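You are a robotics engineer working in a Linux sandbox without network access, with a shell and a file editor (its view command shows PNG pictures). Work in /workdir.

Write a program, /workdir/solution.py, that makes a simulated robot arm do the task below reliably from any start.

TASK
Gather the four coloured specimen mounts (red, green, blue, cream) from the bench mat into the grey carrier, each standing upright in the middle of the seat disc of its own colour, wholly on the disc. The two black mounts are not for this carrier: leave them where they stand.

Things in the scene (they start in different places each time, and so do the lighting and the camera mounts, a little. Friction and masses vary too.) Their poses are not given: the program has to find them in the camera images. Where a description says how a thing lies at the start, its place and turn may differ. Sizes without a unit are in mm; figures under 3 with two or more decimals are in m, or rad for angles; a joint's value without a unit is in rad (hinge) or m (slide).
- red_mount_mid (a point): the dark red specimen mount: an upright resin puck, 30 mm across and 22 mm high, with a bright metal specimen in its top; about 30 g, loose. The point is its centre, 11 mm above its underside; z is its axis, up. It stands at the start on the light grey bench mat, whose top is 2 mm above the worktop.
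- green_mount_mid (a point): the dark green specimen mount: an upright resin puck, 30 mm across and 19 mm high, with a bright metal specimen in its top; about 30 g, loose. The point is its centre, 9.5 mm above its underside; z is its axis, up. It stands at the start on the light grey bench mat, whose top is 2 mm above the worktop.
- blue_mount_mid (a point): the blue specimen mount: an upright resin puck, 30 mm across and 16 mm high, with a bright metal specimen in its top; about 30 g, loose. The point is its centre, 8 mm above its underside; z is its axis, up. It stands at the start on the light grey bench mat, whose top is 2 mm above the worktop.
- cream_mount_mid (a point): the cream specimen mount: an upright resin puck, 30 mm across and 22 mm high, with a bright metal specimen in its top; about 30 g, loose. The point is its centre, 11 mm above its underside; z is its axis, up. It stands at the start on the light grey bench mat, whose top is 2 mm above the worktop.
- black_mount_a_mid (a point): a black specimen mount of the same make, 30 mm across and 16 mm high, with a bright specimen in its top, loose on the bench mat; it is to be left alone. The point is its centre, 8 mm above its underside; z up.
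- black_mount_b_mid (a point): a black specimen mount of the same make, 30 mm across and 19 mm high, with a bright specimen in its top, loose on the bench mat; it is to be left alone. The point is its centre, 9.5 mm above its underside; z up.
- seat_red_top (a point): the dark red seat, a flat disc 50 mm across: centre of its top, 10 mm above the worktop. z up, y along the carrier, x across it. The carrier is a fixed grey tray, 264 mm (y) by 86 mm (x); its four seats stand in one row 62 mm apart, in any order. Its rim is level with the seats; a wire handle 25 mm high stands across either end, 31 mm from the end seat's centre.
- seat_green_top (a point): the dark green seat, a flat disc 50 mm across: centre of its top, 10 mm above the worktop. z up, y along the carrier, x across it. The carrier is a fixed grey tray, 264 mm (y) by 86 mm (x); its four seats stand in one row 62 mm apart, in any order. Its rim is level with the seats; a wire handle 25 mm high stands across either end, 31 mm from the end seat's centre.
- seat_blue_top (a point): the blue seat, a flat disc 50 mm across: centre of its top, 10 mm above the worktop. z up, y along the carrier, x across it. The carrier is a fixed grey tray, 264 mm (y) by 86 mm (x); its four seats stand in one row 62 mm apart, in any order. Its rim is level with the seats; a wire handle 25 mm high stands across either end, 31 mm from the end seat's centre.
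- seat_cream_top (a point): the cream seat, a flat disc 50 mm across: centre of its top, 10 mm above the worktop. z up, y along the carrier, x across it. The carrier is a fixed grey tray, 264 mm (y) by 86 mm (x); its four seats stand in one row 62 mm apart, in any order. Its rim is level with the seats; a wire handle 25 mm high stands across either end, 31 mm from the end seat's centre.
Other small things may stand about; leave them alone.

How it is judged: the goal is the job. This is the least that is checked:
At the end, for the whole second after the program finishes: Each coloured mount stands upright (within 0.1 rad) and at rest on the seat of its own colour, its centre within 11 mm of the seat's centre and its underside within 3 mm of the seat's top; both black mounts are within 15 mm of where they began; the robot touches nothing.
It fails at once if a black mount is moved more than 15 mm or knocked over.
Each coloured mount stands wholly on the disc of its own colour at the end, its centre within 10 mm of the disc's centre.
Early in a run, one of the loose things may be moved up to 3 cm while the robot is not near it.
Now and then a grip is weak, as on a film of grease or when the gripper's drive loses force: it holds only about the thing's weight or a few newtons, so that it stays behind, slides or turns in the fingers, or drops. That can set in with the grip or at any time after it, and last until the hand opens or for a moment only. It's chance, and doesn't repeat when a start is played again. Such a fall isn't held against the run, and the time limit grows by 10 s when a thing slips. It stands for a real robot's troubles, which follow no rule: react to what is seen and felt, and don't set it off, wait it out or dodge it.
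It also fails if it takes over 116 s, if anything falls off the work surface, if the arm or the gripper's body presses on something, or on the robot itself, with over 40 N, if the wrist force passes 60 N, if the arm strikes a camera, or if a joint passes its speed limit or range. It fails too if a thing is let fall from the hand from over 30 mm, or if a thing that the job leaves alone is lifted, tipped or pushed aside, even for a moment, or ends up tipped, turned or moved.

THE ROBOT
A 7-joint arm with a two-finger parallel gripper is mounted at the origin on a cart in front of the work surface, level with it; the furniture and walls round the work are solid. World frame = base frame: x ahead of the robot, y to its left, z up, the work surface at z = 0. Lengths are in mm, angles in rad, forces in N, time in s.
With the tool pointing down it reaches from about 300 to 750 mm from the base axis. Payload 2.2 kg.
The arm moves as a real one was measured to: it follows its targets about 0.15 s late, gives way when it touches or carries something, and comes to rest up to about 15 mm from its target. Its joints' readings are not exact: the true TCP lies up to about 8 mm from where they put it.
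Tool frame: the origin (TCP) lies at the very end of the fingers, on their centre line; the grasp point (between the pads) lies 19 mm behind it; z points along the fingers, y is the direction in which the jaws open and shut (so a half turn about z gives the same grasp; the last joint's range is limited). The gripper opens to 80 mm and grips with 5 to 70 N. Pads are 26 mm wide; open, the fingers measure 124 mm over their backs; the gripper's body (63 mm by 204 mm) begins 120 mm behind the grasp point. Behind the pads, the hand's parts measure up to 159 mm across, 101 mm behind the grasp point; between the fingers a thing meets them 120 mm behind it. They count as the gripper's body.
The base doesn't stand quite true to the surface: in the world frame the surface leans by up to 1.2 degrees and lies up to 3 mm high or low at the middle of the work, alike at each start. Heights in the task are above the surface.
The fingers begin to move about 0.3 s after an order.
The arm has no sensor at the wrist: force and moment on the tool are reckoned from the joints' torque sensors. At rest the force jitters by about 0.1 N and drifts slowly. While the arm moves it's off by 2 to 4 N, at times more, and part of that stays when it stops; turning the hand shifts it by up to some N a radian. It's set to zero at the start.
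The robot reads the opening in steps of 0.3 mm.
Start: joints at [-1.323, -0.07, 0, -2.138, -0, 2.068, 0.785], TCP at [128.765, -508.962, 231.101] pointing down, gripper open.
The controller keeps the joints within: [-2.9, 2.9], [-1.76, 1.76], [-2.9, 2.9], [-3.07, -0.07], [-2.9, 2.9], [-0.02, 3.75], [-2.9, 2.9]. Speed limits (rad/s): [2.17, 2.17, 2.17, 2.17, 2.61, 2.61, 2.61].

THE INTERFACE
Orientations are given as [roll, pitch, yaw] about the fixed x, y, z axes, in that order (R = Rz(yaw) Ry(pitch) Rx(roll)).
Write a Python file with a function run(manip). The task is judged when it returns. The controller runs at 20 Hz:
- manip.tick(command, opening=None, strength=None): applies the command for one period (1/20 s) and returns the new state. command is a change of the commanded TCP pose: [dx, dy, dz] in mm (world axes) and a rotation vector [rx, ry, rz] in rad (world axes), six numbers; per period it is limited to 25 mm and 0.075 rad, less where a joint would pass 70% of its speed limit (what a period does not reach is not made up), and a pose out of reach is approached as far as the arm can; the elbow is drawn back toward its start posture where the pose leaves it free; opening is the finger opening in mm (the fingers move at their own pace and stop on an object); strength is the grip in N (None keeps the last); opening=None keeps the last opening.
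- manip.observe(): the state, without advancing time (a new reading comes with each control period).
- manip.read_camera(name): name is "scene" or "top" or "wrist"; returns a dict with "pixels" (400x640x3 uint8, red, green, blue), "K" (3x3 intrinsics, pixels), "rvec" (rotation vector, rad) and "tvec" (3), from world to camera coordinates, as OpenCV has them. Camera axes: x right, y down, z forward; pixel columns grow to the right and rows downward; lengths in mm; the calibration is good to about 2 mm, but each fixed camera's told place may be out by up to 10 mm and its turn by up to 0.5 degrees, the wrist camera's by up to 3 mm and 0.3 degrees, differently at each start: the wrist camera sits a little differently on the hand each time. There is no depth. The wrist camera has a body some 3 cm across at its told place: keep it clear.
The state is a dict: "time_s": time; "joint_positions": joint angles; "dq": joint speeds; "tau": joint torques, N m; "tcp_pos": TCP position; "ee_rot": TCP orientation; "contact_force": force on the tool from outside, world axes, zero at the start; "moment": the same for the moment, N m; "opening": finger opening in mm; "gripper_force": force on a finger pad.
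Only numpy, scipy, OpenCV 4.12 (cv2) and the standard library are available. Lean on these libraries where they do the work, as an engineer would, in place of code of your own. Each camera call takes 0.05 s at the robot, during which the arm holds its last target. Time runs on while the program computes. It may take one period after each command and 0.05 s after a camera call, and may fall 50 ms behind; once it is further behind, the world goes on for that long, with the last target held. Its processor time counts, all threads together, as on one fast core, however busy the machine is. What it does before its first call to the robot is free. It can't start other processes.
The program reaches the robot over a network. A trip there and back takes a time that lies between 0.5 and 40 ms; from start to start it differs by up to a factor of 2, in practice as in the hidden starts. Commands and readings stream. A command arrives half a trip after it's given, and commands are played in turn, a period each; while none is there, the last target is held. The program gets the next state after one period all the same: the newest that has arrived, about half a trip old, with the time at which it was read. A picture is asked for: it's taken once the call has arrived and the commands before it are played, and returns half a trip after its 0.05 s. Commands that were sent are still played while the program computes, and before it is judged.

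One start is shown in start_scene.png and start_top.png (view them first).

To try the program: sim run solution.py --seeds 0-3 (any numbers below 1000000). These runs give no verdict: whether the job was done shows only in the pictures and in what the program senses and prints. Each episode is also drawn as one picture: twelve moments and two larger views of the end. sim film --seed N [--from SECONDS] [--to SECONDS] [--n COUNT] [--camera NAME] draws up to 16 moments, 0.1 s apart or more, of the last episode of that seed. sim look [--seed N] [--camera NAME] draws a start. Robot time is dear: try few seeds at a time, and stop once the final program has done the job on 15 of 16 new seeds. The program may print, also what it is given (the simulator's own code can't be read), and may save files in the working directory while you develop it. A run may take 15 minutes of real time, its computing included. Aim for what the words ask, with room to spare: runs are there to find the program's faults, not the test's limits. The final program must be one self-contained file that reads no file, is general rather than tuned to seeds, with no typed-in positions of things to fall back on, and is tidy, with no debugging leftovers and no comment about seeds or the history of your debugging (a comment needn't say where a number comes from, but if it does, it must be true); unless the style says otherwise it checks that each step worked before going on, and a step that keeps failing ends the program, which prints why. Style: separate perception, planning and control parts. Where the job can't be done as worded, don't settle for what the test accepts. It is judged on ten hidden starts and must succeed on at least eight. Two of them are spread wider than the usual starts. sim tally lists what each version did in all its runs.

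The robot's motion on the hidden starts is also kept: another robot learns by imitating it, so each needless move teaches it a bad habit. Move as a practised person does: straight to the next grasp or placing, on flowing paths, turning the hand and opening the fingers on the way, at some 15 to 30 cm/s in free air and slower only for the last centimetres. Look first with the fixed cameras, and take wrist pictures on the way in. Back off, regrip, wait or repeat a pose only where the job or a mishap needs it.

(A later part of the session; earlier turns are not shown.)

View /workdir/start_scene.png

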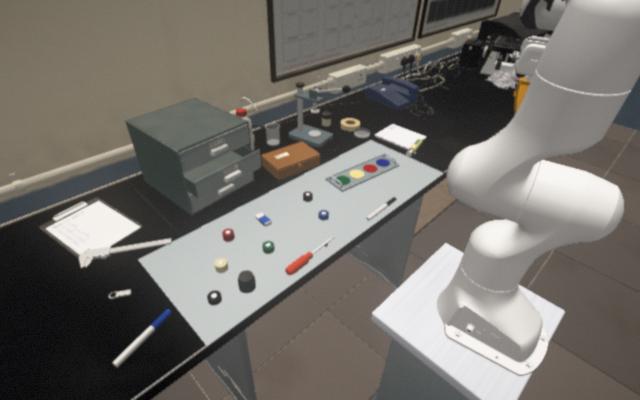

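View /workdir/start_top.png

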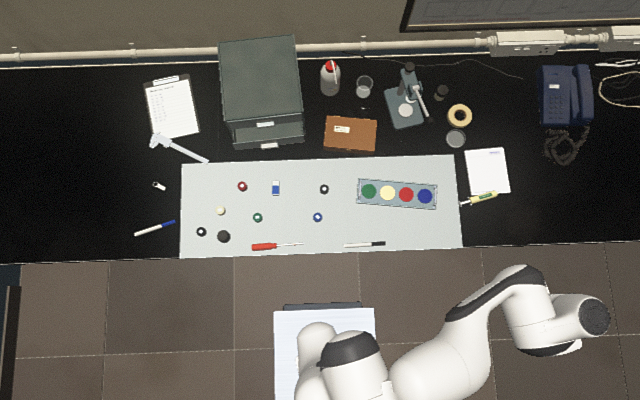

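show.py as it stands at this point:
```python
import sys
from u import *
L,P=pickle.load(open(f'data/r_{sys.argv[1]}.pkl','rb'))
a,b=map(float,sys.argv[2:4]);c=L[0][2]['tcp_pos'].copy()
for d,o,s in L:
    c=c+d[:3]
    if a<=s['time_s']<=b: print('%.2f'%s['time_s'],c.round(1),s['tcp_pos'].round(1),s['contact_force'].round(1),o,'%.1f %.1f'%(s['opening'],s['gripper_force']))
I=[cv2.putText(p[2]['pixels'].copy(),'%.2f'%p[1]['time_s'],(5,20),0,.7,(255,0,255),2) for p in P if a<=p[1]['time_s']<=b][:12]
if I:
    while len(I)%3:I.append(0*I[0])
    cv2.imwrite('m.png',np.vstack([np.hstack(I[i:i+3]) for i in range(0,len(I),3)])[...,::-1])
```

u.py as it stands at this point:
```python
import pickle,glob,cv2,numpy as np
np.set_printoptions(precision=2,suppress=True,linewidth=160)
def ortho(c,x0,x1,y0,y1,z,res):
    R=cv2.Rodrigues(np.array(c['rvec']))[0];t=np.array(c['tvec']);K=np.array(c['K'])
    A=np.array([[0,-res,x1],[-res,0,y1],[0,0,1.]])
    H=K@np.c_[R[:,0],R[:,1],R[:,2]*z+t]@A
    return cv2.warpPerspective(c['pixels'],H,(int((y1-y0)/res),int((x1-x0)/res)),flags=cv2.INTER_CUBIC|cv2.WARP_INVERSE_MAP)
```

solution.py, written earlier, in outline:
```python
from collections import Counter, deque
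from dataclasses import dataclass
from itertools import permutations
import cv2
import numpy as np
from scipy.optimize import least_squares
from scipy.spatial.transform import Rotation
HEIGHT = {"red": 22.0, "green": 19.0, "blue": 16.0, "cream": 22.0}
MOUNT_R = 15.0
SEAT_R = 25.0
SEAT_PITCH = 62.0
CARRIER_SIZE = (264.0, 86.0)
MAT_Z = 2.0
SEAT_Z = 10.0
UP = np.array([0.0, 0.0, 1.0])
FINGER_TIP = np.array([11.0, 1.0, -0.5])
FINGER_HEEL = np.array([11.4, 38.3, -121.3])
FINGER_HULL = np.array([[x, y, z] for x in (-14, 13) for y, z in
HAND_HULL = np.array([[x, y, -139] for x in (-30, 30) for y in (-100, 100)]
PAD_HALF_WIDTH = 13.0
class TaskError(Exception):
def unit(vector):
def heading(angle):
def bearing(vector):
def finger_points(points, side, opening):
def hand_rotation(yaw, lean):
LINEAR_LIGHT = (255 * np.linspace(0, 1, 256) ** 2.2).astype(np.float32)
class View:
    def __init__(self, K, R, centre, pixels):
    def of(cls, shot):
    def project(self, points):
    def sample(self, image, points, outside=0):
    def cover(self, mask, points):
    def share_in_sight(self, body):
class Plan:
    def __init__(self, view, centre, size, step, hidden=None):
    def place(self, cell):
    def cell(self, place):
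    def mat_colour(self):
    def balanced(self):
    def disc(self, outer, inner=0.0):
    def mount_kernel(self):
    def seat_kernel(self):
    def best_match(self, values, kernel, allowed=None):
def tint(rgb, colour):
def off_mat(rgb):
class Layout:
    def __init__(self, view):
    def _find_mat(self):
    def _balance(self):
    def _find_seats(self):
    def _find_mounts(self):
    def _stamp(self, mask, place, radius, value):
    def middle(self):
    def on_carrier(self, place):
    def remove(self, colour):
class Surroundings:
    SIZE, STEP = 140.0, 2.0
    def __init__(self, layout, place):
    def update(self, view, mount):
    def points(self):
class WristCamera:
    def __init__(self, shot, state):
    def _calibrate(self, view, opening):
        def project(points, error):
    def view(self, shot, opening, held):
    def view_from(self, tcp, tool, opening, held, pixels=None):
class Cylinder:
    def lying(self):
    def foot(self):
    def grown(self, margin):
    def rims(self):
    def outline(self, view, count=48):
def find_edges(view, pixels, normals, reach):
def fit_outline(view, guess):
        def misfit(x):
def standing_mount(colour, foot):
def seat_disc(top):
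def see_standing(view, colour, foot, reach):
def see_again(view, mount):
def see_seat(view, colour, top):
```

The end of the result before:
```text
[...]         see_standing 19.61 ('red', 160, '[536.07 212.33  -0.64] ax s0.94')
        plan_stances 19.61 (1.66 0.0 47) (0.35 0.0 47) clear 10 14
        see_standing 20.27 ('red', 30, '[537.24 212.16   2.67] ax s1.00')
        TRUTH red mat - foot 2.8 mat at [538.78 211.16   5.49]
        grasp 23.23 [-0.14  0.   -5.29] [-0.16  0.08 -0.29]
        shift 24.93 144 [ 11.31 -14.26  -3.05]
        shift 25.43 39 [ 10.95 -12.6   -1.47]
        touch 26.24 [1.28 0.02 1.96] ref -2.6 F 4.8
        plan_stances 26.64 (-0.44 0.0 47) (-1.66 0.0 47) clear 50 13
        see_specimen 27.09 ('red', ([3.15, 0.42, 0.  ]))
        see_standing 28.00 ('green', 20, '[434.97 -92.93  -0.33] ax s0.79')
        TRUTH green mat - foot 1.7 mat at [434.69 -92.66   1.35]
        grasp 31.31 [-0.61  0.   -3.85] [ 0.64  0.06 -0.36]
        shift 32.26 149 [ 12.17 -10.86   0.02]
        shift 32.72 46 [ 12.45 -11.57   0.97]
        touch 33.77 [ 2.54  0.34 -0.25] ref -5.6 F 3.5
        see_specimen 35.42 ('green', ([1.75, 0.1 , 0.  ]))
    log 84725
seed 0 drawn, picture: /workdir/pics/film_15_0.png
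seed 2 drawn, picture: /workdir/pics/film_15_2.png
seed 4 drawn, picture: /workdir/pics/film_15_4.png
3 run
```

```bash
cd /workdir; python3 show.py 64238 18.7 20.8; python3 show.py 50856 26.3 27.7; python3 show.py 50856 21 22.3; python3 show.py 64238 33.2 34.3
cat > t_r2.py <<'E'
exec(open('t_r.py').read().split('O=[load')[0])
O=[load(k) for k in (64238,50856,84725)]
for dl,l in ((3,20),(3,30),(3,45),(4,20),(4,30)):
  F,E,M=[np.concatenate(a) for a in zip(*[feats(o,l,dl) for o in O])]
  hp=lambda A:(A[4:]-A[:-4])[M[4:]]
  F=F[:,[0,2,4,6]]
  x=np.linalg.lstsq(hp(F),hp(E),rcond=None)[0]
  print(dl,l,hp(E).std(0),(hp(E)-hp(F)@x).std(0),x[:,0],x[:,2])
E
python3 t_r2.py
```

```text
18.74 [ 489.1 -117.3   78.5] [491.3 -95.6  78.5] [-0.8  0.4 -0.8] 0.0 26.6 30.0
18.79 [ 488.5 -123.5   76.4] [ 488.8 -106.6   78.2] [ 0.1  0.2 -0.6] 0.0 26.6 30.0
18.91 [ 488.3 -128.6   74.2] [ 483.9 -125.4   77.1] [ 1.5 -2.7 -0.9] 0.0 26.6 30.0
18.96 [ 488.6 -132.6   71. ] [ 482.7 -129.2   76.6] [ 1.3 -1.9 -1.1] 0.0 26.6 30.0
19.01 [ 489.3 -135.8   67.5] [ 482.1 -130.8   76.1] [ 0.3 -0.5 -0.9] 0.0 26.6 30.0
19.06 [ 490.2 -138.6   63.9] [ 482.  -131.8   75.4] [ 1.5 -0.2 -0.5] 0.0 26.6 30.0
19.11 [ 491.4 -141.3   58.8] [ 482.1 -133.2   74. ] [1.3 1.1 0.3] 0.0 26.6 30.0
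19.16 [ 492.6 -143.8   53.1] [ 482.2 -135.2   71.5] [0.8 0.9 0.3] 0.0 26.6 30.0
19.21 [ 493.7 -146.1   45.8] [ 482.2 -137.8   68. ] [1.  1.2 0.2] 0.0 26.6 30.0
19.26 [ 494.7 -148.    38.8] [ 482.2 -140.7   63.3] [1.  0.3 0.1] 0.0 26.6 30.0
19.31 [ 495.7 -149.2   31.8] [ 482.1 -143.4   57.5] [-0.5 -0.2 -0.6] 0.0 26.6 30.0
19.36 [ 496.4 -149.9   26.5] [ 482.2 -145.7   50.7] [-0.9 -1.7 -1.3] 0.0 26.6 30.0
19.41 [ 497.  -150.3   22.8] [ 482.5 -147.5   43.4] [ 0.8 -0.3 -0.6] 0.0 26.6 30.0
19.46 [ 497.5 -150.5   20.1] [ 483.2 -148.7   36. ] [ 1.  -0.1 -0.3] 0.0 26.6 30.0
19.51 [ 497.7 -150.7   18.2] [ 484.2 -149.4   29.3] [ 1.  -0.  -1.1] 0.0 26.6 30.0
19.56 [ 497.7 -150.9   16.9] [ 485.4 -149.8   23.6] [ 2.1  0.8 -0.7] 0.0 26.6 30.0
19.61 [ 497.4 -151.1   15.6] [ 486.7 -150.1   19.3] [ 1.8  1.1 -0.8] 0.0 26.6 30.0
19.66 [ 496.9 -151.2   14.3] [ 488.  -150.3   16.5] [-0.1  1.1  2.6] 0.0 26.6 30.0
19.71 [ 496.3 -151.2   13. ] [ 489.4 -150.9   16.3] [1.  0.3 2.8] 0.0 26.6 30.0
19.76 [ 495.5 -151.2   11.8] [ 490.4 -151.2   16.8] [1.3 0.3 0.6] 0.0 26.6 30.0
19.81 [ 494.5 -151.1   10.5] [ 490.3 -151.3   16.6] [1.  0.1 0.5] 0.0 26.6 30.0
19.86 [ 493.8 -151.     9.2] [ 490.2 -151.5   16.1] [-0.3  0.4  5.3] 0.0 26.6 30.0
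19.91 [ 493.1 -150.9   14.8] [ 490.1 -151.5   16. ] [-0.7  0.4  7.6] 47.0 26.6 30.0
19.96 [ 492.4 -150.9   14.8] [ 490.1 -151.6   15.9] [-1.2  0.9  9.5] 47.0 26.6 30.1
20.01 [ 491.6 -150.8   14.8] [ 490.2 -151.6   16. ] [-1.   1.2  6.4] 47.0 26.6 30.0
20.06 [ 490.8 -150.7   14.8] [ 490.2 -151.6   16. ] [-0.7  0.8  7. ] 47.0 26.6 30.0
20.11 [ 490.  -150.6   14.8] [ 490.1 -151.6   16. ] [-0.6  1.   7. ] 47.0 26.6 30.0
20.16 [ 489.3 -150.5   14.8] [ 490.1 -151.6   16. ] [-0.7  1.   7. ] 47.0 26.6 30.0
20.21 [ 488.5 -150.4   14.8] [ 490.1 -151.6   15.9] [1.3 0.3 2.3] 47.0 28.5 2.8
20.26 [ 487.8 -150.3   14.8] [ 489.2 -151.3   15.3] [ 1.5  0.2 -0. ] 47.0 32.2 0.0
20.31 [ 486.  -149.9   17.2] [ 487.6 -150.8   14.2] [ 1.  -0.2 -0.1] 47.0 36.7 0.0
20.36 [ 483.5 -149.3   22. ] [ 486.2 -150.3   13.1] [ 0.8 -0.9 -0.6] 47.0 41.5 0.0
20.41 [ 480.7 -148.6   29. ] [ 485.2 -149.9   12.3] [ 1.1 -0.8 -0.6] 47.0 45.2 0.0
20.46 [ 477.8 -147.9   37.9] [ 484.6 -149.7   12.3] [ 1.6 -0.8 -1.5] 47.0 46.3 0.0
20.51 [ 475.9 -147.2   45.4] [ 484.8 -149.7   14.1] [ 1.9 -0.6 -2.4] 47.0 46.8 0.0
20.56 [ 474.9 -145.4   51.7] [ 485.7 -149.9   18.1] [ 1.7 -0.5 -2.3] 47.0 46.8 0.0
20.61 [ 474.6 -141.9   56.9] [ 487.1 -150.2   24.5] [ 1.6 -0.2 -2.2] 47.0 47.1 0.0
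20.66 [ 475.2 -136.4   61.2] [ 487.7 -149.8   32.3] [ 2.1 -0.8 -1.6] 47.0 47.1 0.0
20.71 [ 476.6 -129.2   64.4] [ 487.5 -148.1   40.7] [ 1.  -0.6 -1. ] 47.0 47.1 0.0
26.31 [ 421.2 -265.8   70.2] [ 418.8 -240.4   77.2] [-0.4 -0.3 -1.8] 0.0 26.9 30.0
26.36 [ 421.7 -272.1   68.2] [ 418.3 -251.3   76.4] [-0.3  0.1  0.1] 0.0 26.9 30.0
26.48 [ 422.7 -277.4   65.3] [ 417.9 -270.9   72.5] [ 0.2 -1.5 -0.5] 0.0 26.9 30.0
26.52 [ 423.9 -281.3   62.1] [ 418.3 -275.5   70.2] [-0.6 -1.8 -0.9] 0.0 26.9 30.0
26.57 [ 425.1 -284.5   58.8] [ 419. -278.   68.] [-0.6 -1.7 -0.7] 0.0 26.9 30.0
26.62 [ 426.4 -287.2   54.9] [ 419.9 -279.8   65.7] [-0.9 -1.5 -0. ] 0.0 26.9 30.0
26.68 [ 427.7 -289.7   50.2] [ 420.8 -281.7   63.3] [-0.2 -0.7  0.5] 0.0 26.9 30.0
26.73 [ 429.  -292.1   43.7] [ 421.4 -283.7   60.6] [-0.3 -0.7  0.2] 0.0 26.9 30.0
26.77 [ 430.1 -294.3   37.2] [ 421.5 -285.9   57.4] [-0.3  0.   1. ] 0.0 26.9 30.0
26.82 [ 431.  -295.9   30.7] [ 421.2 -287.9   53.4] [-0.4 -0.2  1.9] 0.0 26.9 30.0
26.88 [ 431.9 -297.1   24.9] [ 420.7 -289.5   48.3] [-0.2 -0.7  1.2] 0.0 26.9 30.0
26.93 [ 432.7 -297.9   20.8] [ 420.6 -291.    42.4] [-0.1 -0.2  0.6] 0.0 26.9 30.0
26.98 [ 433.3 -298.4   17.8] [ 421.  -292.3   35.9] [-0.7 -0.2 -0.1] 0.0 26.9 30.0
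27.02 [ 433.6 -298.7   15.6] [ 421.7 -293.4   29.4] [ 0.  -0.7 -1.1] 0.0 26.9 30.0
27.07 [ 433.8 -298.9   14.2] [ 422.6 -294.3   23.4] [-0.3 -0.3 -1.2] 0.0 26.9 30.0
27.12 [ 433.7 -299.    13. ] [ 423.7 -295.    18.5] [-0.4  0.2 -1.5] 0.0 26.9 30.0
27.18 [ 433.5 -298.9   11.8] [ 424.9 -295.9   15.5] [-4.4  2.8 19.7] 0.0 26.9 30.1
27.23 [ 433.  -298.7   14.6] [ 427.  -297.3   16.3] [ 1.2 -0.3  0.4] 47.0 26.9 30.0
27.27 [ 432.1 -298.2   14.6] [ 427.6 -297.6   16.2] [ 0.2 -0.3 -0. ] 47.0 26.9 30.0
27.32 [ 431.2 -297.8   14.6] [ 427.5 -297.4   15.8] [-0.8 -0.3  3. ] 47.0 26.9 30.0
27.38 [ 430.6 -297.5   14.6] [ 427.5 -297.5   15.8] [-1.   0.5  2.9] 47.0 26.9 30.0
27.43 [ 430.1 -297.2   14.6] [ 427.4 -297.4   15.7] [-1.   0.3  4.5] 47.0 26.9 30.0
27.48 [ 429.5 -296.9   14.6] [ 427.4 -297.4   15.7] [-1.2  0.2  5.8] 47.0 26.9 30.0
27.52 [ 428.8 -296.6   14.6] [ 427.4 -297.4   15.6] [-0.5 -0.2  3.7] 47.0 28.5 2.8
27.57 [ 428.2 -296.3   14.6] [ 427.2 -297.2   15.4] [-0.1 -0.4  0. ] 47.0 32.2 0.0
27.62 [ 426.5 -295.3   17. ] [ 426.8 -296.8   15. ] [-0.1 -0.2  0.4] 47.0 37.0 0.0
27.68 [ 424.2 -293.9   21.7] [ 426.3 -296.3   14.6] [ 0.4 -0.   0.4] 47.0 41.8 0.0
21.04 [438.8  -3.6  62.6] [438.9 -20.1  63.8] [-0.1  3.  -0.6] 47.0 47.1 0.0
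21.09 [439.9   0.9  60.2] [438.5 -11.3  63.4] [ 0.8  2.1 -0.6] 47.0 47.1 0.0
21.14 [441.3   4.3  57.1] [437.9  -4.7  62.9] [-0.2  1.4  0.2] 47.0 47.1 0.0
21.25 [442.9   6.4  54.7] [436.6   4.1  61.7] [-1.1  1.6 -0. ] 47.0 47.1 0.0
21.30 [445.3   8.1  50.2] [436.3   5.9  60.7] [-0.3  1.3 -0.5] 47.0 47.1 0.0
21.35 [447.8   9.6  45.1] [436.5   6.7  59.5] [-0.2  0.7  0.2] 47.0 47.1 0.0
21.40 [450.2  11.   38.7] [437.    7.1  57.7] [-0.3  0.5  0.2] 47.0 47.1 0.0
21.45 [452.3  12.3  32.6] [437.9   7.7  54.8] [-0.5  0.6  0.8] 47.0 47.1 0.0
21.50 [453.9  13.5  27. ] [438.9   8.6  50.7] [-0.5  0.5  1.2] 47.0 47.1 0.0
21.55 [455.2  14.5  21.9] [440.2   9.9  45.5] [-0.2  0.6  0.7] 47.0 47.1 0.0
21.60 [456.2  15.3  17.8] [441.6  11.4  39.5] [-0.4  0.3  0.8] 47.0 47.1 0.0
21.65 [456.9  15.7  14.5] [443.1  13.   33.1] [-0.2  0.4  0.5] 47.0 47.1 0.0
21.70 [457.3  15.9  11.9] [444.6  14.5  26.9] [-0.2  0.8  0.6] 47.0 47.1 0.0
21.75 [457.3  15.9  10. ] [446.   15.7  21.2] [-0.9  1.1  0. ] 47.0 47.1 0.0
21.80 [457.1  15.7   8.9] [447.4  16.7  16.4] [ 0.2  0.8 -0.5] 47.0 47.1 0.0
21.85 [456.8  15.5   8.4] [448.5  17.3  12.6] [-0.3 -0.2 -1.1] 47.0 47.1 0.0
21.90 [456.3  15.3   8.4] [449.3  17.5   9.9] [ 0.2 -0.4 -0.6] 47.0 47.1 0.0
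21.95 [455.7  15.1   8.7] [449.9  17.3   8.3] [ 0.6 -0.6 -0.4] 47.0 47.1 0.0
22.00 [455.   14.9   9. ] [450.1  16.9   7.6] [ 0.5 -0.7 -0.5] 47.0 47.1 0.0
22.05 [454.4  14.9   9.2] [450.2  16.5   7.6] [ 0.4 -0.9 -0.1] 47.0 47.1 0.0
22.10 [453.8  15.    9.2] [450.3  16.2   7.6] [ 0.5 -0.6 -0.1] 47.0 47.1 0.0
22.15 [453.2  15.    9.3] [450.3  16.1   7.6] [ 0.3 -0.3  0. ] 47.0 47.1 0.0
22.20 [452.6  15.1   9.5] [450.3  16.    7.6] [ 0.1 -0.1 -0.1] 47.0 47.1 0.0
22.25 [452.   15.1   9.6] [450.3  16.1   7.6] [ 0.3 -0.1  0.1] 47.0 47.1 0.0
22.30 [451.4  15.1   9.8] [450.3  16.2   7.6] [ 0.4 -0.1  0.1] 47.0 47.1 0.0
33.23 [428.   95.2   6.8] [428.6  93.6   2.1] [-3.8 -0.5  1.6] 0.0 45.5 0.5
33.27 [428.1  95.3   6.9] [428.5  93.8   2.1] [-3.6 -0.4  1.4] 0.0 41.5 0.4
33.33 [428.4  95.3   7.1] [428.4  94.    2.1] [-3.4 -0.2  1.3] 0.0 37.0 0.4
33.38 [428.6  95.3   7.2] [428.4  94.2   2.1] [-3.4 -0.   1.3] 0.0 32.2 0.3
33.42 [428.8  95.3   7.4] [428.4  94.3   2.1] [-3.6 -0.3  2.4] 0.0 27.4 23.2
33.48 [427.9  95.1   9.7] [428.4  94.2   2.2] [-3.6 -0.2  0.7] 0.0 27.1 30.1
33.52 [426.   94.6  14.3] [428.5  94.1   2.2] [-3.8 -0.   0.6] 0.0 27.1 30.1
33.58 [423.5  94.1  21.1] [428.7  94.    2.4] [-4.  -0.4 -0.5] 0.0 26.6 16.7
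33.62 [420.9  93.6  29.8] [429.4  93.8   3.3] [-3.8 -0.  -1.3] 0.0 29.0 2.8
33.67 [418.5  92.9  39.5] [430.6  93.7   5.6] [-3.5 -0.2 -1.8] 0.0 29.3 1.6
33.73 [416.7  90.5  47.8] [431.5  93.6   9.6] [-3.8  0.3 -2. ] 0.0 29.0 1.5
33.77 [415.4  86.2  54.9] [431.7  93.2  15.8] [-3.7  0.2 -2. ] 0.0 28.7 1.4
33.83 [414.8  80.   61. ] [431.4  92.3  24.1] [-2.9  0.2 -1.2] 0.0 26.1 0.0
33.88 [414.5  72.   65.9] [430.7  90.3  33.7] [-3.2  0.4  0.2] 0.0 16.0 0.0
33.92 [414.6  61.9  69.9] [429.7  86.5  43.6] [-3.6  0.4 -0.3] 0.0 6.7 0.0
33.98 [414.3  53.9  72.2] [428.4  80.9  52.7] [-3.6  0.8 -0.9] 47.0 2.4 0.0
34.02 [413.9  47.8  73.8] [426.9  73.1  60.3] [-3.9  0.9  0.9] 47.0 0.8 0.0
34.08 [413.3  43.7  74.8] [425.3  63.9  66.1] [-4.1  1.1  1. ] 47.0 0.5 0.0
34.12 [412.8  41.7  74.9] [423.6  54.4  70. ] [-3.5 -0.5  0.9] 47.0 0.5 0.0
34.17 [412.6  42.1  74.2] [421.9  46.3  72. ] [-3.2 -1.   0.5] 47.0 0.5 0.0
34.23 [412.5  44.6  73.2] [420.4  40.5  72.7] [-3.8 -2.1 -0.4] 47.0 0.5 0.0
34.27 [411.9  48.9  72.6] [418.9  37.8  72.2] [-2.8 -1.6  0.2] 47.0 2.1 0.0
3 20 [3.31 1.54 2.5 ] [1.69 1.5  1.98] [ 0.71  9.73 -0.27  0.97] [ 2.53 -2.56  1.77 -1.19]
3 30 [3.31 1.54 2.5 ] [1.63 1.51 2.04] [ 1.05 11.13 -0.56  1.12] [ 2.27 -1.99  1.92 -1.43]
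3 45 [3.31 1.54 2.5 ] [1.65 1.51 2.07] [ 1.71 13.1  -0.74  1.49] [ 1.58 -1.61  2.07 -1.66]
4 20 [3.31 1.54 2.5 ] [1.48 1.5  2.06] [ 0.23  7.84 -0.4   2.67] [ 3.06 -2.07  2.41 -0.89]
4 30 [3.31 1.54 2.5 ] [1.5  1.5  2.12] [ 0.68  8.74 -0.61  2.9 ] [ 2.59 -1.12  2.55 -1.22]
```

```bash
cd /workdir; cat > t_s.py <<'E'
from u import *
from solution import *
O=[]
for k,c,T in ((50856,'blue',(3.59,4.25)),(84725,'red',(19.61,20.27))):
    L,P=pickle.load(open(f'data/r_{k}.pkl','rb'))
    l=Layout(View.of(P[0][2]));w=WristCamera(P[1][2],P[1][1]);a=Surroundings(l,l.mounts[c])
    big=lambda im:cv2.resize(im if im.ndim==3 else np.dstack([im*255]*3).astype(np.uint8),(284,284),interpolation=0)
    row=[big(a.blocked)]
    for t in T:
        p=min(P,key=lambda p:abs(p[1]['time_s']-t-.05));v=w.view(p[2],p[1]['opening'],None);m=see_standing(v,c,l.mounts[c],55);a.update(v,m)
        h=v.hidden.copy();v.cover(h,m.grown(4).rims());pl=Plan(v,m.centre,(140,140),2,h);im=pl.pixels.copy();im[~pl.seen,2]=255
        row+=[big(im),big(a.blocked)]
    O.append(np.hstack(row))
cv2.imwrite('m.png',np.vstack(O)[...,::-1])
E
python3 t_s.py
```

View /workdir/m.png

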